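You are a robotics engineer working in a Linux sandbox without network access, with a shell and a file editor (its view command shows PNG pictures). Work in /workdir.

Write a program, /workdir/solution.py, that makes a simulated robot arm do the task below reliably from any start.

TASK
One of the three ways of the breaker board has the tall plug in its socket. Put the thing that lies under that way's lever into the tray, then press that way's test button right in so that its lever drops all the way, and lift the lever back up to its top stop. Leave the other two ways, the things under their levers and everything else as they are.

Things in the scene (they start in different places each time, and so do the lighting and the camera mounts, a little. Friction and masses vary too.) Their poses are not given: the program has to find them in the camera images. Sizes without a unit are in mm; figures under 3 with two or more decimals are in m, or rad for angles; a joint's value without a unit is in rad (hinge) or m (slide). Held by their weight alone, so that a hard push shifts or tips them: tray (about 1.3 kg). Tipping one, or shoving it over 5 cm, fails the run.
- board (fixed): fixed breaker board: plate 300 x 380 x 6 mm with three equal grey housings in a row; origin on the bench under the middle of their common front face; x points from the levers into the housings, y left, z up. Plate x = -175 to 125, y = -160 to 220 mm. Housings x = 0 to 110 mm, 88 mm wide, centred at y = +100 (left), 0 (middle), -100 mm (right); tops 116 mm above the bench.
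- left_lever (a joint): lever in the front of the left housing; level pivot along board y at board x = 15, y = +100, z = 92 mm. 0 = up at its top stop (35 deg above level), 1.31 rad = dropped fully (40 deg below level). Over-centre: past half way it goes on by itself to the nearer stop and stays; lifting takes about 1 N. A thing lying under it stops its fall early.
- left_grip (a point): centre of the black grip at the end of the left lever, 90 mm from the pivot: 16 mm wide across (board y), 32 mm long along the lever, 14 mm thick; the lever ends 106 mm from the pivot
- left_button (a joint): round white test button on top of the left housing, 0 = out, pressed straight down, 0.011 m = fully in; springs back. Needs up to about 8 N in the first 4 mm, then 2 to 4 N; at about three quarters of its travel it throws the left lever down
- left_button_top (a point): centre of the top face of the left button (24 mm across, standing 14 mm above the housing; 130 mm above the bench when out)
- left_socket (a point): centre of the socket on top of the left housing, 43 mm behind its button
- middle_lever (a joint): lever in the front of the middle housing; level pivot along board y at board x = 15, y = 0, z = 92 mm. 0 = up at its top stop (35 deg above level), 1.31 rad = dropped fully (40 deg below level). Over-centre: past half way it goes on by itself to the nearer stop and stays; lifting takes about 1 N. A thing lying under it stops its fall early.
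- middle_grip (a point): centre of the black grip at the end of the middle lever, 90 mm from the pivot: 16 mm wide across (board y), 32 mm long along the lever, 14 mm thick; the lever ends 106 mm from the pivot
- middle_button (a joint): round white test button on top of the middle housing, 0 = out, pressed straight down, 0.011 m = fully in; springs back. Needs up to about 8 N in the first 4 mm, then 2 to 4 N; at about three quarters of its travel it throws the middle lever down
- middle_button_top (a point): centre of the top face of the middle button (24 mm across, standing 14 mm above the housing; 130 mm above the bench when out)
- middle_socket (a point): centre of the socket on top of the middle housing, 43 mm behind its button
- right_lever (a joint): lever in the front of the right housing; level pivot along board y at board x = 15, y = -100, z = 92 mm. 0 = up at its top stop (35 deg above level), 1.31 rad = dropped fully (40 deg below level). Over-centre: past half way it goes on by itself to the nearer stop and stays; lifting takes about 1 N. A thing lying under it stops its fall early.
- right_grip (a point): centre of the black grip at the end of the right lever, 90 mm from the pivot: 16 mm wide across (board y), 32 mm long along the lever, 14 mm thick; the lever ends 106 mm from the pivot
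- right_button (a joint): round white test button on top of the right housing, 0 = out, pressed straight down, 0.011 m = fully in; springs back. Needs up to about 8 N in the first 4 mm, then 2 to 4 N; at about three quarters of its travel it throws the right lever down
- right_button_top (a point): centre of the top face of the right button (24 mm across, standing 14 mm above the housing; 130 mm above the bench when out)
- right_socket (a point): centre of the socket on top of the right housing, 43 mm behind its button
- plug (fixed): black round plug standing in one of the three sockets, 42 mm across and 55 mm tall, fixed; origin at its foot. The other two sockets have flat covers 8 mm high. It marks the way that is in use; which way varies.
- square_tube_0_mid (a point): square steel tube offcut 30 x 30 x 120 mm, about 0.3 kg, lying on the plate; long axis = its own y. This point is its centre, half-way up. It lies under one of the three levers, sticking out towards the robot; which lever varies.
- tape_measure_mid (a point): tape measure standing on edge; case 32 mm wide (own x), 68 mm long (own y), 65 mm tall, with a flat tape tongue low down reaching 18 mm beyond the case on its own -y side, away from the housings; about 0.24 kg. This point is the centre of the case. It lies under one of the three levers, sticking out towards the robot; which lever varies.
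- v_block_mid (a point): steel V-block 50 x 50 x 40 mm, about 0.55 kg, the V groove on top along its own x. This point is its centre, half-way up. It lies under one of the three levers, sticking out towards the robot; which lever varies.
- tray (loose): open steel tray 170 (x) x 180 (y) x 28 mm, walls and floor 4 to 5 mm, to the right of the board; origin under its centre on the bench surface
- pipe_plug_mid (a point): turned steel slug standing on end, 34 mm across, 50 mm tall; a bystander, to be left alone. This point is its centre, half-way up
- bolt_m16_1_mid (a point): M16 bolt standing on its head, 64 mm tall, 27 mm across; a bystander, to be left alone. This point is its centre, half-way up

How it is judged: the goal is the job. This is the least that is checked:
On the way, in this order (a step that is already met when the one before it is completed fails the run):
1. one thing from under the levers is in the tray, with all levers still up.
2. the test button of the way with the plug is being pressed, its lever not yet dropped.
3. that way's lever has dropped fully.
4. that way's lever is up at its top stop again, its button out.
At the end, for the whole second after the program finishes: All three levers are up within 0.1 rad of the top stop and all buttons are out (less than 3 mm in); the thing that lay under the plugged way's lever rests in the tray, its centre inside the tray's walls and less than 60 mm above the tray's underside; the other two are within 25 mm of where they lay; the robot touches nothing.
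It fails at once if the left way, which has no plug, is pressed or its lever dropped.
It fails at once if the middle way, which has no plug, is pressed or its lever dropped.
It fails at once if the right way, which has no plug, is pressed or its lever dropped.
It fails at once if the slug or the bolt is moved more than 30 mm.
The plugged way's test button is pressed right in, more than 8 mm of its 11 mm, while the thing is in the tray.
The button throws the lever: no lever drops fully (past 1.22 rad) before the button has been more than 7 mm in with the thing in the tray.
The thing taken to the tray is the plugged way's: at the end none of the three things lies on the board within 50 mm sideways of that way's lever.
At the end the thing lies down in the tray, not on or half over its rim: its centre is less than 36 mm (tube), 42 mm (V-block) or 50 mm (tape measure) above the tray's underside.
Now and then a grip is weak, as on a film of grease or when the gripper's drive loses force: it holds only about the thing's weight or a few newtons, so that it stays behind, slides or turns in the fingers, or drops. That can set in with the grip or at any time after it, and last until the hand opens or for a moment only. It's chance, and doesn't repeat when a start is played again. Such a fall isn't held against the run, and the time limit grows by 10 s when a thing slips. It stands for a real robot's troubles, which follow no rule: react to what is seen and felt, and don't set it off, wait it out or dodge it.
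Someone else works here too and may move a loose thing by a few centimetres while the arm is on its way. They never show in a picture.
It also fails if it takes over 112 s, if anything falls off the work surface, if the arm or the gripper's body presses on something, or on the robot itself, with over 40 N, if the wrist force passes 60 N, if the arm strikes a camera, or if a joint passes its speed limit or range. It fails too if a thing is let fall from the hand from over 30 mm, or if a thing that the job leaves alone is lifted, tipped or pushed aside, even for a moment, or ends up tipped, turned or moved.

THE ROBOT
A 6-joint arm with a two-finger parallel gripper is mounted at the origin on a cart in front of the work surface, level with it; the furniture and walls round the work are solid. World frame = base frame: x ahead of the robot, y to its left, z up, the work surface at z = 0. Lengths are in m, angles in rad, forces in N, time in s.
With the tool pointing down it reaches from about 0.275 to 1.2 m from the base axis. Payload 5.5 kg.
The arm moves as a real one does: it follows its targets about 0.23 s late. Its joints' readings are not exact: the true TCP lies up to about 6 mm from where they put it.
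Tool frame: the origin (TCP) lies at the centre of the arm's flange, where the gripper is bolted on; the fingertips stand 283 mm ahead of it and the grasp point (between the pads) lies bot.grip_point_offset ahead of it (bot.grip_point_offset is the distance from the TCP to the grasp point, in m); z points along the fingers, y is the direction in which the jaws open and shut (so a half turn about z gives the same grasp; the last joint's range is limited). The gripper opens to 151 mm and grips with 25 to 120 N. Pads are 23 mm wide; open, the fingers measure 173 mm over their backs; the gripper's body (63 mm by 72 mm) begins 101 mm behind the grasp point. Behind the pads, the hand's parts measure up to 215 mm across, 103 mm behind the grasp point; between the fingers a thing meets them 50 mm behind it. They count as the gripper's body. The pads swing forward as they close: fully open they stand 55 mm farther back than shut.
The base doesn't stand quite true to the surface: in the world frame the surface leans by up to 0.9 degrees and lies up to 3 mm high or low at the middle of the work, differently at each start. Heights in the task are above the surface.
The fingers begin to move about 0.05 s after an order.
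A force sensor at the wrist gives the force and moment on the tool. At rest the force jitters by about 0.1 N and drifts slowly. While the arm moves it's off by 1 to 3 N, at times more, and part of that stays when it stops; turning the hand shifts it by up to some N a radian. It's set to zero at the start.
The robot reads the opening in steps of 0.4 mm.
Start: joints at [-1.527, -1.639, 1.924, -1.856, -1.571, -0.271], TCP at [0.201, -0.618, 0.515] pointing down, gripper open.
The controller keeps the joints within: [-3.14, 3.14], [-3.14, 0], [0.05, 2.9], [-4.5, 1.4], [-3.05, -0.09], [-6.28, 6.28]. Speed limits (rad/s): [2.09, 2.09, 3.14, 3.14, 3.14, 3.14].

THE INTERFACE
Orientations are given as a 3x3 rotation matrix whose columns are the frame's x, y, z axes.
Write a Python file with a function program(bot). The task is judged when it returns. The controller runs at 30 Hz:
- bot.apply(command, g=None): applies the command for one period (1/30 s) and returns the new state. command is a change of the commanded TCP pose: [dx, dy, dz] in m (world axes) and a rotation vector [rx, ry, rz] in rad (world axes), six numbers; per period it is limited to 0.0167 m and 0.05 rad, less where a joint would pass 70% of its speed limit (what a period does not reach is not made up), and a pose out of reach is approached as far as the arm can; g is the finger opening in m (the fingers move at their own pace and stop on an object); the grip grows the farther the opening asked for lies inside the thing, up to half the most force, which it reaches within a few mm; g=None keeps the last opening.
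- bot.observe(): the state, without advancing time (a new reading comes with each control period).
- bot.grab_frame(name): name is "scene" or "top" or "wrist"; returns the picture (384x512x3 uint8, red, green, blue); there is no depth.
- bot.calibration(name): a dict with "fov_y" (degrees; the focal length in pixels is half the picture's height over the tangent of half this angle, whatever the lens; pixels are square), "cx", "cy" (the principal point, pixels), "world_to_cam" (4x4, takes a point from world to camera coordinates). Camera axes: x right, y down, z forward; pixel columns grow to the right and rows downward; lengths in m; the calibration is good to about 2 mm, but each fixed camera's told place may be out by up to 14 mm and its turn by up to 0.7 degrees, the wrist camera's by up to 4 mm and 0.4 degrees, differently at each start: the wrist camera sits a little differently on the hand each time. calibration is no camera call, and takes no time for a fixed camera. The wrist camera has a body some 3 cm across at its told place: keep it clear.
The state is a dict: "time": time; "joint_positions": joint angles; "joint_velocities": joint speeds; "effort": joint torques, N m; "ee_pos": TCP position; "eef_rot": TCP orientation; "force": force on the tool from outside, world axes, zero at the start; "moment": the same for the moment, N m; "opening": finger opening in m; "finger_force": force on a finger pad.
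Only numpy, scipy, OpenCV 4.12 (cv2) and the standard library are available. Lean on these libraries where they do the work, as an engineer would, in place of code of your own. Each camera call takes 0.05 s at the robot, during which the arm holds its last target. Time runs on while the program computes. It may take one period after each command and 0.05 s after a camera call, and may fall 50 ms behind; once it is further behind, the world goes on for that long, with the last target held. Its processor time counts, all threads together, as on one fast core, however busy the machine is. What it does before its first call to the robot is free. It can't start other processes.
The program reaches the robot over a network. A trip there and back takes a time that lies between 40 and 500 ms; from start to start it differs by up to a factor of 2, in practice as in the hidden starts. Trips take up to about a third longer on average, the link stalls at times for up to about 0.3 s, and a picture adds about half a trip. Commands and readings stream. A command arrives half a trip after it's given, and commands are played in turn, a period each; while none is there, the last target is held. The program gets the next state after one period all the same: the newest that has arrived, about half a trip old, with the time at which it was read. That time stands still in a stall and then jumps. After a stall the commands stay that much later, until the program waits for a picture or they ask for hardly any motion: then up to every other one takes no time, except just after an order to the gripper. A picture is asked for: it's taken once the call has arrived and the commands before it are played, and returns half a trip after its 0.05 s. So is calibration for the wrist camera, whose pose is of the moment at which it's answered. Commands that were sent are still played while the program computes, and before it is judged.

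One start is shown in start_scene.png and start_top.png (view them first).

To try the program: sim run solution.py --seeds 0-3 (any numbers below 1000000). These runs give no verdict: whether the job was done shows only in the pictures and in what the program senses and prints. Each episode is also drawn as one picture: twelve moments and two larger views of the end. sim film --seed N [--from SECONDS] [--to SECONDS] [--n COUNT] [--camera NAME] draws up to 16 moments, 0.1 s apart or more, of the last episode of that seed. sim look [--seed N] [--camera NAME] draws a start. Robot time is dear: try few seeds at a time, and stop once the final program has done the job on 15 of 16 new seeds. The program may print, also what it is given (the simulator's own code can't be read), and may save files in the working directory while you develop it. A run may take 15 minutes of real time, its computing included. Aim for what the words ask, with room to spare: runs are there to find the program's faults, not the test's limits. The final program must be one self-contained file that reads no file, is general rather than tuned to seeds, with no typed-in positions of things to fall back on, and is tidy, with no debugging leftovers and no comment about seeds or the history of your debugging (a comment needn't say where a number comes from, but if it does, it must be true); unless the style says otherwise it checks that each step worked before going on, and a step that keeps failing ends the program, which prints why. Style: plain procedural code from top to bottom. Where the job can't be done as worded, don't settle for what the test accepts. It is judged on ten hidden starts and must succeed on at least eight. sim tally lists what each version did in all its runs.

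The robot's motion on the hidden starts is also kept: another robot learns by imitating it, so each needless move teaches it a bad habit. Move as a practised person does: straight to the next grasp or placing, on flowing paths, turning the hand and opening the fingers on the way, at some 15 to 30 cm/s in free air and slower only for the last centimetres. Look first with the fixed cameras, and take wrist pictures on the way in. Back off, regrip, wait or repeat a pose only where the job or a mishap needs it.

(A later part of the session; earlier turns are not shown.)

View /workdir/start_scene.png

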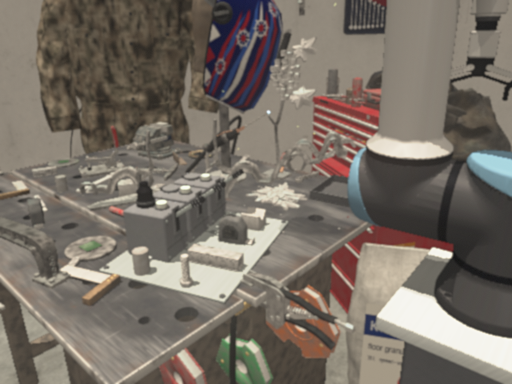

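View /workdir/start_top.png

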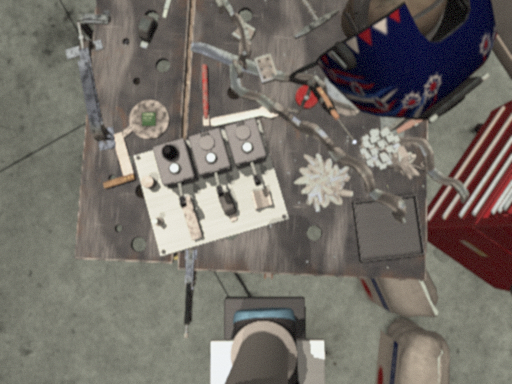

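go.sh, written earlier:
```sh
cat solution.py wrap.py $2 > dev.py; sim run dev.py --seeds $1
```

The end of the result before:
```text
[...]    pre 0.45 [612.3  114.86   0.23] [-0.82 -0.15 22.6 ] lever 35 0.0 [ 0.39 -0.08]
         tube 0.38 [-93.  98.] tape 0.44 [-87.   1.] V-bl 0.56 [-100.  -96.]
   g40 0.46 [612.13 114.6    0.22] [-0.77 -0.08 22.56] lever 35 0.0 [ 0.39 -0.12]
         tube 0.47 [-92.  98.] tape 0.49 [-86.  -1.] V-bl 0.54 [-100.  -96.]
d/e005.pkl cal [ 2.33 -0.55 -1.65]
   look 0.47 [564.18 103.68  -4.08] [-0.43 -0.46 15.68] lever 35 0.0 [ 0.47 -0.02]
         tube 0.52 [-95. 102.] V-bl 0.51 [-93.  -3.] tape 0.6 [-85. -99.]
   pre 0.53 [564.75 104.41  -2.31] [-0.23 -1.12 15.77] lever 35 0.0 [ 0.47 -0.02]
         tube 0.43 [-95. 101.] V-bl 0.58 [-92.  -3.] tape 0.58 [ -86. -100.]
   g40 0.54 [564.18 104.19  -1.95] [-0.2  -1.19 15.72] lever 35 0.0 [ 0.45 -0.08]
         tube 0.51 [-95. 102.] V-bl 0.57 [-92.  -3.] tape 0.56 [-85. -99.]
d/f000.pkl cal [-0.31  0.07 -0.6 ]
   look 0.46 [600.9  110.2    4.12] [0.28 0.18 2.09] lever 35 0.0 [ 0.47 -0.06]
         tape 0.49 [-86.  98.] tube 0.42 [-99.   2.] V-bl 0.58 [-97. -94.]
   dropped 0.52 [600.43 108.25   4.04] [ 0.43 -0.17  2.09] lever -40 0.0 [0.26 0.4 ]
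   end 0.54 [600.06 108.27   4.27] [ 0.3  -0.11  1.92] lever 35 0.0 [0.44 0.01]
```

```bash
cd /workdir; cat > t5.py <<'E'
from solution import *
import pickle,glob,types
np.set_printoptions(suppress=True,linewidth=170,precision=2)
V=[];M=board_model([])
for f in sorted(glob.glob('d/e0*.pkl')):
    d=pickle.load(open(f,'rb'))
    for p in d['pics']:
        if p['name'] in('look','g0','g40'):
            v=make_view(p['im'],p['c'],p['c']['world_to_cam']);hide_hand(v,flange_pose(p['s']),p['s']['opening'])
            B=max([search([v],M,d['B']@frame(z=z),.04,.04,.004,.02,2) for z in(-.006,0,.006)],key=lambda f:f[0])[1]
            for i in range(2):B=refine(v,M,B,(.01,.01,.005,.012,.012,.03))
            V.append((v,B));print(f,p['name'],B[:3,3]*1000,np.degrees(Rotation.from_matrix(B[:3,:3]).as_euler('xyz')))
def sc(m): return np.mean([score_at(v,m,B) for v,B in V])
def ways(f): return np.vstack([f(y) for y in WAYS.values()])
def scanp(name,vals,f): print(name,[(round(x,1),round(sc(ways(lambda y:f(x/1000,y))),2)) for x in vals])
scanp('foot',np.arange(-8,4,1.),lambda x,y:np.vstack([edge((x,y+s*.016,.006),(x,y+s*.04,.006),.003) for s in(-1,1)]))
ring=[(0.012*np.cos(a),0.012*np.sin(a),0) for a in np.arange(14)*np.pi/7]
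scanp('btn',np.arange(34,41,1.),lambda x,y:placed(outline(ring,1),frame(x,y,.13)))
scanp('front',np.arange(-2,4,1.),lambda x,y:np.vstack([edge((x,y+s*.016,.115),(x,y+s*.04,.115),.003) for s in(-1,1)]))
scanp('side',np.arange(41,46,.5),lambda x,y:np.vstack([edge((.004,y+s*x,.115),(.1,y+s*x,.115)) for s in(-1,1)]))
from scipy.optimize import minimize
def lev(p):
    w,t,L,x0,bw,bt=p
    return np.vstack([placed(prism([(-w,-t),(w,-t),(w,t),(-w,t)],L,0,.004),frame(x=x0/1000)),placed(prism([(-bw,-bt),(bw,-bt),(bw,bt),(-bw,bt)],44,0,1),frame(x=.04))])
f=lambda p:-sc(ways(lambda y:placed(lev(p),lever_frame(y,UP))))
p0=np.array([7.5,6.5,31,0,4,3]);r=minimize(f,p0,method='Nelder-Mead',options=dict(initial_simplex=np.vstack([p0,p0+np.eye(6)*1.5]),maxfev=200));print(f(p0),r.fun,r.x)
E
python3 t5.py
```

```text
d/e000.pkl look [599.94 108.36   4.48] [ 0.34 -0.13  2.04]
d/e000.pkl g40 [599.89 108.26   4.74] [ 0.25 -0.14  1.92]
d/e000.pkl g0 [599.69 108.01   4.45] [ 0.26 -0.01  1.92]
d/e001.pkl look [593.72 165.68   0.  ] [-0.25  0.61 24.82]
d/e001.pkl g40 [593.51 165.92   0.94] [-0.29  0.42 24.83]
d/e001.pkl g0 [593.98 165.37   0.53] [-0.38  0.35 24.72]
d/e002.pkl look [595.46 113.13   4.78] [-0.05  0.3  10.79]
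d/e002.pkl g40 [595.01 113.05   5.37] [-0.11  0.38 10.75]
d/e002.pkl g0 [595.42 113.03   4.97] [-0.02  0.31 10.79]
d/e003.pkl look [567.99 122.88  -6.65] [-1.22  0.01  1.9 ]
d/e003.pkl g40 [567.93 123.2   -6.91] [-1.1  -0.18  1.95]
d/e003.pkl g0 [567.91 122.7   -6.7 ] [-1.14 -0.11  1.99]
d/e004.pkl look [612.46 114.41  -0.17] [-0.88 -0.47 22.61]
d/e004.pkl g40 [612.22 114.28  -0.13] [-0.8  -0.33 22.55]
d/e004.pkl g0 [612.61 114.25   0.16] [-0.78 -0.62 22.58]
d/e005.pkl look [566.02 104.87  -2.44] [-0.34 -0.72 15.74]
d/e005.pkl g40 [566.11 104.93  -2.41] [-0.45 -0.78 15.72]
d/e005.pkl g0 [566.21 104.71  -1.4 ] [-0.29 -1.1  15.83]
foot [(np.float64(-8.0), np.float64(0.04)), (np.float64(-7.0), np.float64(0.02)), (np.float64(-6.0), np.float64(0.03)), (np.float64(-5.0), np.float64(0.05)), (np.float64(-4.0), np.float64(0.07)), (np.float64(-3.0), np.float64(0.1)), (np.float64(-2.0), np.float64(0.12)), (np.float64(-1.0), np.float64(0.18)), (np.float64(0.0), np.float64(0.31)), (np.float64(1.0), np.float64(0.52)), (np.float64(2.0), np.float64(0.67)), (np.float64(3.0), np.float64(0.52))]
btn [(np.float64(34.0), np.float64(0.24)), (np.float64(35.0), np.float64(0.39)), (np.float64(36.0), np.float64(0.46)), (np.float64(37.0), np.float64(0.31)), (np.float64(38.0), np.float64(0.17)), (np.float64(39.0), np.float64(0.1)), (np.float64(40.0), np.float64(0.06))]
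front [(np.float64(-2.0), np.float64(0.19)), (np.float64(-1.0), np.float64(0.33)), (np.float64(0.0), np.float64(0.61)), (np.float64(1.0), np.float64(0.84)), (np.float64(2.0), np.float64(0.7)), (np.float64(3.0), np.float64(0.51))]
side [(np.float64(41.0), np.float64(0.36)), (np.float64(41.5), np.float64(0.39)), (np.float64(42.0), np.float64(0.47)), (np.float64(42.5), np.float64(0.59)), (np.float64(43.0), np.float64(0.68)), (np.float64(43.5), np.float64(0.63)), (np.float64(44.0), np.float64(0.48)), (np.float64(44.5), np.float64(0.31)), (np.float64(45.0), np.float64(0.2)), (np.float64(45.5), np.float64(0.14))]
-0.2834512877673037 -0.40727641919143986 [ 7.55  4.65 31.87  0.99  3.67  4.67]
```

```bash
cd /workdir; python3 - <<'E'
s=open('solution.py').read()
def rep(a,b):
    global s
    assert s.count(a)==1,a
    s=s.replace(a,b)
rep("0.006, 0.037, 0.130, 0.080","0.006, 0.0355, 0.130, 0.0785")
rep('''            rows.append(edge((0.001, y + s * 0.016, 0.115), (0.001, y + s * 0.040, 0.115), 0.003))
''','''            for x, z in ((0.001, 0.115), (0.002, PLATE_Z)):
                rows.append(edge((x, y + s * 0.016, z), (x, y + s * 0.040, z), 0.003))
''')
rep('"""Plate, housing tops and buttons,','"""Plate, housings and buttons,')
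rep("prism([(-7.5, -6.5), (7.5, -6.5), (7.5, 6.5), (-7.5, 6.5)], 31, 0, 0.004)","placed(prism([(-7.5, -5), (7.5, -5), (7.5, 5), (-7.5, 5)], 32, 0, 0.004), frame(x=0.001))")
rep("[(-4, -3), (4, -3), (4, 3), (-4, 3)]","[(-3.7, -4.5), (3.7, -4.5), (3.7, 4.5), (-3.7, 4.5)]")
open('solution.py','w').write(s)
E
python3 t3.py | grep -E "lever" | cut -c1-110|tail -21; sed -i 's/randint(22,75)/randint(25,80)/' fault.py; sh go.sh 3-4 fault.py;  sh go.sh 7-10 fault.py
```

```text
   look 0.59 [600.05 108.58   3.58] [0.27 0.11 1.96] lever 35 0.0 [0.54 0.02]
   pre 0.55 [600.16 108.55   3.48] [ 0.26 -0.11  1.99] lever 35 0.0 [ 0.48 -0.08]
   g40 0.58 [600.27 108.59   3.83] [ 0.24 -0.09  1.92] lever 35 0.0 [ 0.57 -0.01]
   look 0.63 [594.87 162.87   0.4 ] [-0.21  0.45 24.92] lever 35 0.0 [ 0.5  -0.01]
   pre 0.55 [594.6  163.09   0.34] [-0.16  0.39 24.93] lever 35 0.0 [ 0.45 -0.06]
   g40 0.6 [594.64 162.89   0.33] [-0.18  0.49 24.91] lever 35 0.0 [ 0.43 -0.03]
   look 0.65 [594.6  113.56   1.86] [-0.11  0.32 10.73] lever 35 0.0 [ 0.54 -0.  ]
   pre 0.59 [594.48 113.68   2.15] [-0.13  0.33 10.7 ] lever 35 0.0 [ 0.52 -0.01]
   g40 0.6 [594.45 113.61   2.3 ] [-0.17  0.3  10.71] lever 35 0.0 [ 0.48 -0.04]
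   look 0.62 [568.91 123.96  -5.2 ] [-1.13 -0.44  1.93] lever 35 0.0 [ 0.53 -0.02]
   pre 0.61 [569.17 125.09  -4.92] [-0.95 -0.53  1.92] lever 35 0.0 [0.5 0. ]
   g40 0.6 [568.85 124.39  -5.04] [-1.1  -0.53  1.95] lever 35 0.0 [ 0.5  -0.07]
   look 0.6 [612.17 114.69   0.25] [-0.81 -0.41 22.64] lever 35 0.0 [ 0.43 -0.07]
   pre 0.54 [612.07 114.78   0.3 ] [-0.8  -0.44 22.58] lever 35 0.0 [ 0.38 -0.06]
   g40 0.56 [612.06 114.6    0.55] [-0.78 -0.49 22.57] lever 35 0.0 [ 0.44 -0.14]
   look 0.57 [564.08 103.55  -3.86] [-0.43 -0.58 15.7 ] lever 35 0.0 [0.53 0.02]
   pre 0.56 [564.58 104.23  -4.02] [-0.28 -0.68 15.78] lever 35 0.0 [ 0.54 -0.01]
   g40 0.59 [564.13 103.95  -3.81] [-0.3  -0.65 15.66] lever 35 0.0 [ 0.52 -0.04]
   look 0.53 [600.65 110.11   4.63] [ 0.24 -0.23  2.  ] lever 35 0.0 [ 0.47 -0.02]
   dropped 0.57 [600.15 108.21   4.12] [ 0.34 -0.02  2.01] lever -40 0.0 [0.27 0.4 ]
   end 0.6 [599.86 108.25   4.53] [ 0.3  -0.04  1.98] lever 35 0.0 [0.52 0.06]
seed 3: ran (32.02 s, 1.79 s of it while the program computed)
  peaks (forces smoothed over 0.04 s; joint_speed as a share of its limit): {'wrist_N': 15.61, 'joint_speed': 0.39}; upsets: ['tray was moved 25 mm at 2.4 s']
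  printed:
    survey 0.1-0.8  dF 0 
    inspect_board 0.8-4.9 None dF 3 ('tape measure', 'right', [-85.0, -99.0, 38.0], [-85.0, -99.0, 38.0])
    pick 4.9-7.1 True dF 14 
       INJECT 31
    place 7.1-8.1 False dF 7 
    The tape measure is not safely in the tray: looking for it.
       search 1 0.37 [-19.  12.  -0.] 1
       search 2 0.57 [ 8.7  1.2 -0. ] -175
       search 2 0.34 [ 8.9 16.2  0. ] -175
       search 2 0.56 [ 8.6  1.7 -0. ] 6
       search 1 0.65 [ 0.7  1.4 -0. ] -175
       search 1 0.36 [ 0.1 16.5 -0. ] -175
       search 1 0.62 [1.4 0.9 0. ] 6
    find_again 8.1-11.7 True dF 2 
    pick 11.7-13.8 True dF 5 
       search 1 0.28 [ 0.8 -0.8  0. ] 1
       search 1 0.44 [-4.  1.  0.] -1
    place 13.8-18.0 True dF 10 
       search 1 0.57 [-1.5  0.  -0. ] -1
    lies_in_tray 18.0-19.5 True dF 2 
    press_button 19.5-23.4 True dF 16 touch 150.6 end 140.1 hump 15.0
    look_at_lever 23.4-25.2 (np.float64(-0.6981317007977318), np.float64(0.0)) dF 12 
    look_at_lever 29.3-30.6 (np.float64(0.6108652381980153), np.float64(-0.0005)) dF 2 
    Done: the tape measure is in the tray and the right way is tripped and reset.
    rec 8
seed 4: ran (28.9 s, 1.21 s of it while the program computed)
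  peaks (forces smoothed over 0.04 s; joint_speed as a share of its limit): {'wrist_N': 18.31, 'joint_speed': 0.47}
  printed:
    survey 0.1-0.9  dF 0 
    inspect_board 0.9-5.8 None dF 4 ('tube', 'left', [-94.0, 96.0, 21.0], [-112.0, 96.0, 21.0])
    pick 5.8-8.1 True dF 14 
       INJECT 79
    place 8.1-11.7 False dF 10 
    The tube is not safely in the tray: looking for it.
       search 1 0.44 [-15. -11.  -0.] 0
       search 2 0.47 [-3.8 -5.3 -0. ] -15
       search 1 0.72 [-0.5  0.9 -0. ] 164
    find_again 11.7-15.1 True dF 2 
    press_button 15.1-19.9 True dF 15 touch 149.9 end 138.9 hump 14.3
    look_at_lever 19.9-21.8 (np.float64(-0.6981317007977318), np.float64(0.0)) dF 13 
    look_at_lever 26.0-27.5 (np.float64(0.6108652381980153), np.float64(0.0)) dF 2 
    Done: the tube is in the tray and the left way is tripped and reset.
    rec 7
seed 3 drawn, picture: /workdir/pics/film_32_3.png
seed 4 drawn, picture: /workdir/pics/film_32_4.png
2 run
seed 7: ran (36.22 s, 1.97 s of it while the program computed)
  peaks (forces smoothed over 0.04 s; joint_speed as a share of its limit): {'wrist_N': 21.29, 'joint_speed': 0.39}
  printed:
    survey 0.1-1.0  dF 0 
    inspect_board 1.0-5.2 None dF 4 ('tape measure', 'right', [-88.0, -95.0, 38.0], [-87.0, -95.0, 38.0])
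    pick 5.2-7.5 True dF 10 
       INJECT 49
    place 7.5-9.7 False dF 9 
    The tape measure is not safely in the tray: looking for it.
       search 1 0.39 [-10.  -4.   0.] 0
       search 2 0.29 [ 8.8 46.3 -0. ] 2
       search 2 0.21 [-1.  31.5  0. ] -105
       search 2 0.26 [ 8.7 45.2 -0. ] -179
       search 1 0.54 [-5.2 -0.7 -0. ] -179
       search 1 0.35 [ -3.7 -15.1  -0. ] 6
       search 1 0.49 [-6.7 -0.8  0. ] 4
    find_again 9.7-14.6 True dF 2 
    pick 14.6-16.8 True dF 3 
       search 1 0.25 [-2.2  1.5  0. ] -0
       search 1 0.42 [0. 0. 0.] 0
    place 16.8-20.9 True dF 9 
       search 1 0.58 [-0.   1.5  0. ] 1
    lies_in_tray 20.9-22.6 True dF 2 
    press_button 22.6-26.8 True dF 15 touch 150.4 end 140.4 hump 13.0
    look_at_lever 26.9-28.8 (np.float64(-0.6981317007977318), np.float64(-0.0005)) dF 12 
    look_at_lever 33.2-34.8 (np.float64(0.6108652381980153), np.float64(-0.0005)) dF 2 
    Done: the tape measure is in the tray and the right way is tripped and reset.
    rec 9
seed 8: ran (36.88 s, 1.5 s of it while the program computed)
  peaks (forces smoothed over 0.04 s; joint_speed as a share of its limit): {'wrist_N': 28.73, 'joint_speed': 0.43}; upsets: ['tray was moved 16 mm at 19.1 s']
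  printed:
    survey 0.1-0.9  dF 0 
    inspect_board 0.9-5.4 None dF 7 ('tube', 'middle', [-99.0, -1.0, 21.0], [-98.0, -1.0, 21.0])
    pick 5.4-7.7 True dF 4 
       INJECT 35
    place 7.7-9.3 False dF 11 
    The tube is not safely in the tray: looking for it.
       search 1 0.33 [-6.  6. -0.] 0
       search 2 0.44 [ 4.  52.7  0. ] -111
       search 1 0.66 [-1.2  1.9  0. ] 69
    find_again 9.3-14.3 True dF 4 
    pick 14.3-16.4 True dF 41 
       search 1 0.49 [0.7 0.8 0. ] 0
       search 1 0.37 [4. 9. 0.] -1
    place 16.4-22.1 True dF 29 
       search 1 0.78 [-1.5 -3.   0. ] 1
    lies_in_tray 22.1-23.6 True dF 2 
    press_button 23.6-28.2 True dF 15 touch 150.1 end 140.1 hump 14.3
    look_at_lever 28.2-30.0 (np.float64(-0.6981317007977318), np.float64(0.0005)) dF 14 
    look_at_lever 34.1-35.5 (np.float64(0.6108652381980153), np.float64(0.0)) dF 1 
    Done: the tube is in the tray and the middle way is tripped and reset.
    rec 12
seed 9: ran (36.48 s, 1.9 s of it while the program computed)
  peaks (forces smoothed over 0.04 s; joint_speed as a share of its limit): {'wrist_N': 20.09, 'joint_speed': 0.44}; upsets: ['tray was moved 22 mm at 10.0 s']
  printed:
    survey 0.1-0.9  dF 0 
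    inspect_board 0.9-5.5 None dF 5 ('tape measure', 'left', [-86.0, 99.0, 38.0], [-86.0, 99.0, 38.0])
    pick 5.5-7.7 True dF 11 
       INJECT 57
    place 7.7-10.1 False dF 6 
    The tape measure is not safely in the tray: looking for it.
       search 1 0.48 [-30.  -8.   0.] 1
       search 2 0.20 [27.3 -6.5 -0. ] -13
       search 2 0.41 [ 27.5 -15.3  -0. ] -4
       search 2 0.27 [19.1 -3.5 -0. ] -13
       search 1 0.36 [-9.  15.7  0. ] -181
       search 1 0.45 [-1.5  2.3  0. ] -4
       search 1 0.41 [-1.5 15.  -0. ] -2
    find_again 10.1-14.3 True dF 2 
    pick 14.3-16.6 True dF 24 
       search 1 0.28 [-2.3  1.5  0. ] -0
       search 1 0.43 [-1.  0. -0.] 0
    place 16.6-20.5 True dF 14 
       search 1 0.46 [-3.  -0.7 -0. ] -5
    lies_in_tray 20.5-22.2 True dF 2 
    press_button 22.2-27.3 True dF 15 touch 148.0 end 137.2 hump 13.8
    look_at_lever 27.4-29.3 (np.float64(-0.5235987755982989), np.float64(0.0005)) dF 15 
    look_at_lever 33.6-35.0 (np.float64(0.6108652381980153), np.float64(0.0)) dF 1 
    Done: the tape measure is in the tray and the left way is tripped and reset.
    rec 10
seed 10: ran (41.29 s, 2.71 s of it while the program computed)
  peaks (forces smoothed over 0.04 s; joint_speed as a share of its limit): {'wrist_N': 16.97, 'joint_speed': 0.45}
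  printed:
    survey 0.1-0.8  dF 0 
    inspect_board 0.8-5.1 None dF 3 ('tape measure', 'middle', [-89.0, 5.0, 38.0], [-89.0, 5.0, 38.0])
    pick 5.1-7.5 True dF 5 
       INJECT 37
    place 7.5-9.2 False dF 9 
    The tape measure is not safely in the tray: looking for it.
       search 1 0.56 [-9. -4.  0.] 0
       search 2 0.25 [-91.5  22.   -0. ] 128
       search 2 0.21 [-53.3 -34.5   0. ] 63
       search 2 0.24 [-90.7  21.    0. ] 128
       search 1 0.46 [ 0.7 23.9  0. ] 170
       search 1 0.39 [-4.5 -3.2  0. ] 82
       search 1 0.46 [-0.2 27.1  0. ] 170
    find_again 9.2-13.9 True dF 3 
    pick 13.9-16.7 False dF 2 
    The tape measure is not safely in the tray: looking for it.
       search 1 0.28 [ 3. 20.  0.] 1
       search 2 0.33 [-12.5  15.1  -0. ] -86
       search 2 0.41 [ 36.9 -77.   -0. ] 13
       search 2 0.33 [-13.7  26.2  -0. ] 88
       search 1 0.29 [-18.7  24.   -0. ] 171
       search 1 0.54 [-2.2 -3.7 -0. ] 11
       search 1 0.39 [-5.3  6.2  0. ] 13
    find_again 16.7-21.1 True dF 2 
    pick 21.1-23.1 True dF 20 
       search 1 0.32 [1.5 2.3 0. ] 1
       search 1 0.39 [ -5. -16.  -0.] -1
    place 23.1-26.9 True dF 13 
       search 1 0.48 [-0.7 -1.5  0. ] 2
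    lies_in_tray 26.9-28.4 True dF 2 
    press_button 28.4-32.6 True dF 16 touch 156.3 end 139.1 hump 3.9
    look_at_lever 32.6-34.4 (np.float64(-0.6981317007977318), np.float64(0.0)) dF 14 
    look_at_lever 38.5-39.9 (np.float64(0.6108652381980153), np.float64(0.0)) dF 1 
    Done: the tape measure is in the tray and the middle way is tripped and reset.
    rec 11
seed 7 drawn, picture: /workdir/pics/film_36_7.png
seed 8 drawn, picture: /workdir/pics/film_36_8.png
seed 9 drawn, picture: /workdir/pics/film_36_9.png
seed 10 drawn, picture: /workdir/pics/film_36_10.png
4 run
```

```bash
cd /workdir; python3 show.py 11 12; python3 lg.py 12 15.4 17.6 2; sim tally
```

View /workdir/z0.png

```text
pick 15.43 [-192.9  -71.4   71.8] v54 [7.8 4.1 0.9] 64.0 63.8 0
pick 15.51 [-191.6  -67.6   62.6] v43 [8.0 4.1 1.6] 64.0 63.8 0
pick 15.57 [-190.6  -64.8   55.1] v27 [8.0 4.2 0.5] 64.0 63.8 0
pick 15.64 [-189.8  -62.4   48.5] v13 [8.3 3.7 1.0] 64.0 63.8 0
pick 15.70 [-189.2  -60.7   43.5] v4 [8.4 3.1 0.8] 64.0 63.8 0
pick 15.78 [-188.6  -58.8   38.0] v0 [8.3 3.1 0.1] 64.0 63.8 0
pick 15.84 [-188.2  -57.5   34.1] v0 [7.8 3.4 0.5] 40.0 63.8 0
pick 15.91 [-187.8  -56.5   31.0] v0 [8.3 3.4 0.6] 40.0 63.8 0
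pick 15.97 [-187.6  -55.8   28.7] v0 [7.9 3.5 0.3] 40.0 63.8 0
pick 16.04 [-187.4  -55.3   27.2] v0 [7.7 3.4 0.7] 36.9 57.5 0
pick 16.09 [-187.3  -55.1   26.5] v0 [7.8 3.5 0.4] 33.7 49.9 0
pick 16.18 [-187.2  -54.8   25.7] v0 [8.0 3.4 0.9] 30.6 40.3 0
pick 16.24 [-187.2  -54.8   25.4] v0 [8.1 3.0 1.3] 18.0 37.5 0
pick 16.31 [-187.1  -54.7   25.2] v0 [8.3 3.4 1.1] None 34.3 0
pick 16.38 [-187.0  -54.8   25.3] v0 [ 1.4  4.7 20.4] None 31.5 20
pick 16.44 [-186.8  -55.0   25.6] v0 [-7.9  7.5 38.0] None 29.5 58
place 16.51 [-186.5  -55.3   25.9] v4 [ 0.9  6.1 26.4] None 29.1 58
place 16.57 [-186.4  -55.3   25.9] v22 [ 0.5  6.0 27.1] None 29.1 58
place 16.64 [-186.4  -55.3   25.9] v55 [ 0.2  6.3 27.2] None 29.1 58
place 16.70 [-186.4  -55.3   25.9] v95 [ 0.4  5.9 27.2] None 29.1 58
place 16.77 [-186.5  -55.3   25.9] v128 [ 1.7  5.7 23.7] None 29.1 58
place 16.84 [-186.6  -55.2   26.2] v146 [7.6 3.2 8.3] None 28.7 58
place 16.91 [-187.0  -54.8   26.9] v150 [ 7.6  3.8 -2.2] None 28.7 59
place 16.98 [-187.3  -54.4   29.3] v146 [ 7.9  3.7 -2.2] None 28.7 59
place 17.02 [-187.4  -54.4   32.4] v132 [ 7.9  3.4 -1.8] None 28.7 59
place 17.11 [-187.3  -54.4   39.7] v112 [ 8.3  3.9 -1.4] None 28.7 59
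place 17.18 [-187.2  -54.6   47.2] v113 [ 8.5  3.9 -1.4] None 28.7 59
place 17.24 [-187.1  -54.8   55.7] v134 [ 7.9  3.5 -0.8] None 28.7 59
place 17.31 [-187.2  -55.3   64.5] v150 [ 8.0  3.6 -1.1] None 28.7 59
place 17.38 [-187.5  -56.4   72.8] v153 [ 8.6  4.4 -0.8] None 28.7 59
place 17.44 [-188.4  -58.8   80.1] v151 [ 8.5  3.9 -0.5] None 28.7 59
place 17.50 [-189.8  -62.2   85.1] v148 [ 7.9  3.3 -0.7] None 28.7 59
place 17.57 [-191.9  -67.5   89.1] v146 [ 8.1  4.0 -0.4] None 28.7 59
place 17.60 [-193.2  -70.7   90.6] v143 [ 7.7  3.6 -0.8] None 28.7 59
place 17.60 [-193.2  -70.7   90.6] v140 [ 7.7  3.6 -0.8] None 28.7 59
version 1, grab.py: 1 runs, on seeds 0; peak wrist force 0 N, highest fall 0 mm, largest shift of a thing to be left alone 0 mm
version 2, grab.py: 15 runs, on seeds 1-15; peak wrist force 0 N, highest fall 0 mm, largest shift of a thing to be left alone 0 mm
version 3, ex.py: 6 runs, on seeds 0-1,3,6,11,14; peak wrist force 1 N, highest fall 0 mm, largest shift of a thing to be left alone 0 mm
version 4, ex.py: 1 runs, on seeds 0; peak wrist force 31 N, highest fall 0 mm, largest shift of a thing to be left alone 0 mm
version 5, dev.py: 3 runs, on seeds 0-2; peak wrist force 36 N, highest fall 1 mm, largest shift of a thing to be left alone 0 mm
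version 6, dev.py: 4 runs, on seeds 3-6; peak wrist force 35 N, highest fall 61 mm, largest shift of a thing to be left alone 0 mm
version 7, dev.py: 6 runs, on seeds 3-4,7-10; peak wrist force 29 N, highest fall 53 mm, largest shift of a thing to be left alone 0 mm
The program as it stands hasn't run.
```

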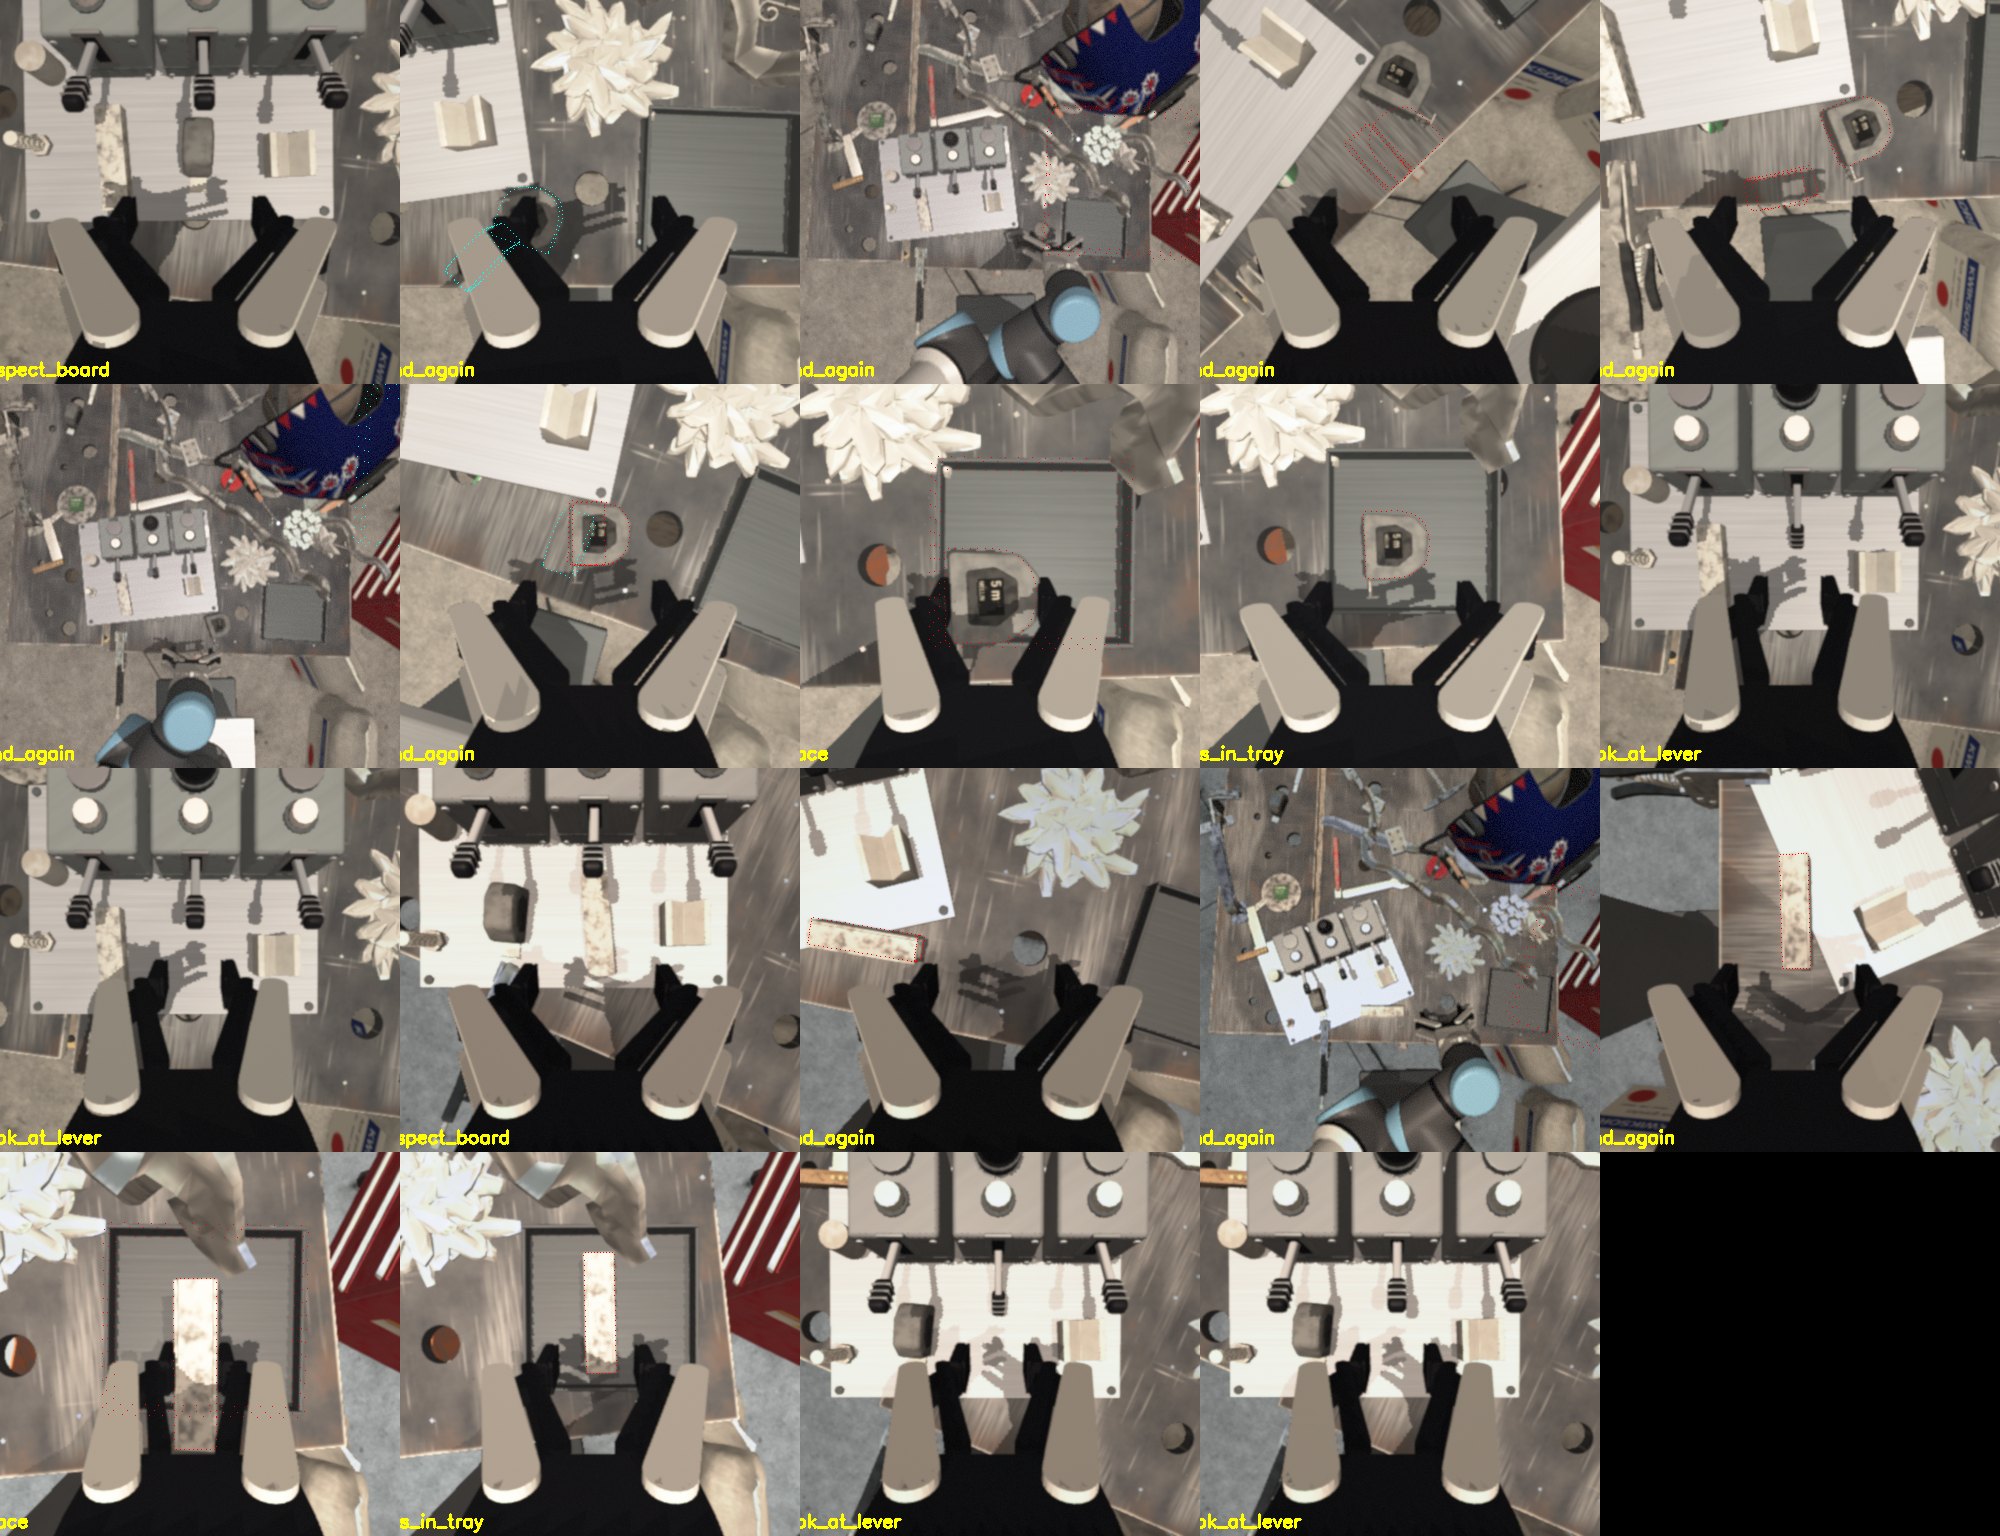

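```bash
cd /workdir; python3 - <<'E'
import pickle,numpy as np
from solution import *
for k,t in((12,19.1),(10,10.0),(8,2.4),(2,15.7)):
    d=pickle.load(open('d/r%03d.pkl'%k,'rb'));s=min((l[3] for l in d['log']),key=lambda s:abs(s['time']-t));p=at(flange_pose(s),(0,0,.2652))-d['job']['tray'][:3,3];print(k,p.round(3),np.linalg.norm(p[:2]).round(3))
s=open('solution.py').read()
def rep(a,b):
    global s
    assert s.count(a)==1,a
    s=s.replace(a,b)
rep("height = PLATE_Z if x > -0.175 and y > -0.16 else 0.0","height = PLATE_Z if x > -0.215 and y > -0.2 else 0.0")
rep('''"""Pose T with its height set by what lies under it: tray floor, tray rim, plate or bench."""''','''"""Pose T with its height set by what lies under or just beside it: tray floor or rim, plate or bench."""''')
a=s.index("def match_rests");b=s.index("def clear_way")
s=s[:a]+'''def look_for_thing(arm, job, around):
    """Search the wrist and top views round a point for the thing, lying in any way; notes the best fit."""
    wrist = look(arm)
    hide_levers(wrist, job["board"])
    if np.linalg.norm(arm["pos"][:2] - job["tray"][:2, 3]) < 0.18:
        find_tray(wrist, job)

    # Only edges that are new since the start count in the top view.
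    top, before = top_view(arm, job, arm["bot"].grab_frame("top")), top_view(arm, job, job["top_image"])
    hide(before, at(job["origin"], box_corners(THINGS[job["name"]][0]["size"] + 0.006)), 0)
    top["field"] -= before["field"]
    hide_hand(top, flange_pose(arm["state"]), arm["state"]["opening"])

    centre = job["board"] @ frame(*within(job["board"], around)[:2])
    fits = [search([wrist, top], rest["model"], resting(job, centre, rest["size"]), 0.13, np.pi, 0.005, 0.11, 8)
            for rest in THINGS[job["name"]]]
    best = np.argmax([score for score, _ in fits])
    rest = THINGS[job["name"]][best]
    score, T = search([wrist], rest["model"], resting(job, fits[best][1], rest["size"]), 0.006, 0.06)
    job.update(rest=rest, thing=resting(job, T, rest["size"]))
    return min(score, fits[best][0])


def find_again(arm, job):
    """After a mishap, find the thing near where the hand was and come over it."""
    around, opening = measured(arm), max(LOOK_OPENING, job["rest"]["size"][1] + 0.026)
    if arm["state"]["finger_force"] > 1:
        wait(arm, lambda state: state["finger_force"] < 0.5, 1.0, opening)
    clear = arm["pos"] - max(0, 0.16 - arm["pos"][2]) * arm["rot"][:, 2]
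    glide(arm, [(clear_of_base(clear, arm["rot"]), arm["rot"], NEAR)],
          lambda pos: opening if pos[2] > clear[2] - 0.04 else None)
    wait(arm, lambda state: state["opening"] > opening - 0.002, 1.0, opening)

    # Trust a clear fit at once if it lies in the tray, and otherwise when a second look agrees with it.
    previous = None
    for _ in range(TRIES):
        score = look_for_thing(arm, job, around)
        pos, rot = plan_grasp(job)[:2]
        if score > 1.5 * FOUND_SCORE and in_tray(job, job["thing"]):
            return
        if score > 0.8 * FOUND_SCORE and previous is not None and np.linalg.norm(job["thing"][:3, 3] - previous) < 0.02:
            return
        previous = job["thing"][:3, 3]
        around = (around + previous) / 2
        behind = at(frame(*pos, yaw_of(rot)), (-0.06, 0, 0.12))
        glide(arm, [(clear_of_base(behind, rot), rot, FAST)])
    raise RuntimeError(f"could not find the {job['name']} again")


'''+s[b:]
rep('''    found = True
    for _ in range(TRIES):
        if found and pick(''','''    for _ in range(TRIES):
        if pick(''')
rep('''        found = find_again(arm, job)
        if found and overhang(job, job["thing"], job["rest"]["size"]) < 0.003:
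''','''        find_again(arm, job)
        if in_tray(job, job["thing"]):
''')
rep('''score > FOUND_SCORE and overhang(job, T, job["rest"]["size"]) < 0.003''','''score > FOUND_SCORE and in_tray(job, T)''')
rep('''def resting(''','''def in_tray(job, T):
    return overhang(job, T, job["rest"]["size"]) < 0.003


def resting(''')
rep('''    in_tray = within(job["tray"], T[:3, 3])
    if (abs(in_tray[:2]) < TRAY_INSIDE + 0.015).all():
        z, height = in_tray[2],''','''    centre = within(job["tray"], T[:3, 3])
    if (abs(centre[:2]) < TRAY_INSIDE + 0.015).all():
        z, height = centre[2],''')
rep("def lies_in_tray","def check_placing");rep("and lies_in_tray(","and check_placing(")
rep('''    def lost(state):
        return state["opening"] < size[1] - 0.009
''','''    grips = []

    def lost(state):
        grips.append(state["finger_force"])
        return state["opening"] < size[1] - 0.009
''')
rep('''size[2] / 2

    grips''','''size[2] / 2
    grips''')
a=s.index("    # Ease the grip for the last part");b=s.index('    job["thing"] = tray @ frame(*spot[:2]')
s=s[:a]+'''    # Ease a firm grip for the last part, so that a thing which hangs low slides up the pads as it lands.
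    # If the grip was felt to slacken on the way, the thing may hang much lower: ease at once and go slowly.
    slackened = min(grips) < FIRM_GRIP
    ease_below = spot[2] + (0.06 if slackened else 0.021)
    speeds = (0.04, 0.03, 0.03) if slackened else (NEAR, 0.1, 0.04)

    def eased(pos):
        if within(tray, pos)[2] < ease_below and arm["state"]["finger_force"] > FIRM_GRIP:
            return gripped + 0.001
        return None

    rot, landed = hand(tray, tilt), pushed(arm, 20)
    legs = [(at(tray, spot + (-ahead, 0, up)), rot, speed) for up, speed in zip((0.035, 0.012, 0), speeds)]
    if glide(arm, legs, eased, landed):
        wait(arm, lambda state: landed(state) or np.linalg.norm(measured(arm) - arm["pos"]) < 0.003, 1.0)
    else:
        step(arm, measured(arm), rot)
'''+s[b:]
rep('''    tilt, gripped = plan_grasp(job)[2], arm["state"]["opening"]
''','''    tilt = plan_grasp(job)[2]
''')
rep('''    speeds = (0.04,''','''    gripped = arm["state"]["opening"]
    speeds = (0.04,''')
s=s.replace('state["finger_force"] > 45','state["finger_force"] > FIRM_GRIP').replace('["finger_force"] > 45','["finger_force"] > FIRM_GRIP')
rep("TRIES = 4","FIRM_GRIP = 45                   # N on a pad; a sound grip gives about 60\nTRIES = 4")
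rep("angle < DOWN + 0.3","angle < DOWN / 2");rep("angle > UP - 0.2","angle > UP / 2")
open('solution.py','w').write(s)
E
sed -i 's/lies_in_tray/check_placing/g' wrap.py
cat > fault2.py <<'E'
_ft=find_tray
def find_tray(v,j):
    r=_ft(v,j); j['tray']=j['tray']@frame(z=-0.014); return r
E
sh go.sh 11-12 fault2.py
```

```text
12 [-0.029  0.177  0.089] 0.179
10 [-0.021  0.189  0.106] 0.19
8 [-0.164 -0.121  0.24 ] 0.204
2 [-0.025  0.202  0.085] 0.203
seed 11: ran (28.21 s, 0.92 s of it while the program computed)
  peaks (forces smoothed over 0.04 s; joint_speed as a share of its limit): {'wrist_N': 53.21, 'joint_speed': 0.43}
  printed:
    survey 0.1-1.1  dF 0 
    inspect_board 1.1-5.2 None dF 2 ('tape measure', 'right', [-89.0, -97.0, 39.0], [-89.0, -97.0, 39.0])
    pick 5.2-7.6 True dF 4 
       search 1 0.31 [-0.7 -0.   0. ] 1
       search 1 0.37 [12. 10. -0.] 1
    place 7.6-12.7 True dF 49 
       search 1 0.58 [ 0.  -3.7 -0. ] 0
    check_placing 12.7-14.5 True dF 2 
    press_button 14.5-18.8 True dF 13 touch 150.2 end 139.2 hump 12.7
    look_at_lever 18.8-20.8 (np.float64(-0.6981317007977318), np.float64(-0.0005)) dF 12 
    look_at_lever 25.2-26.7 (np.float64(0.6108652381980153), np.float64(-0.0005)) dF 1 
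    Done: the tape measure is in the tray and the right way is tripped and reset.
    rec 14
seed 12: stopped at 13.25 s: the force at the wrist passed 60 N (13.25 s, 0.89 s of it while the program computed)
  peaks (forces smoothed over 0.04 s; joint_speed as a share of its limit): {'wrist_N': 61.82, 'joint_speed': 0.47}
  printed:
    survey 0.1-0.9  dF 0 
    inspect_board 0.9-5.9 None dF 2 ('tube', 'left', [-92.0, 97.0, 21.0], [-92.0, 97.0, 21.0])
    pick 5.9-8.1 True dF 14 
       search 1 0.53 [-0.7 -0.   0. ] -0
       search 1 0.38 [-10.  -13.1  -0. ] -2
    rec 13
seed 11 drawn, picture: /workdir/pics/film_38_11.png
seed 12 drawn, picture: /workdir/pics/film_38_12.png
2 run
```

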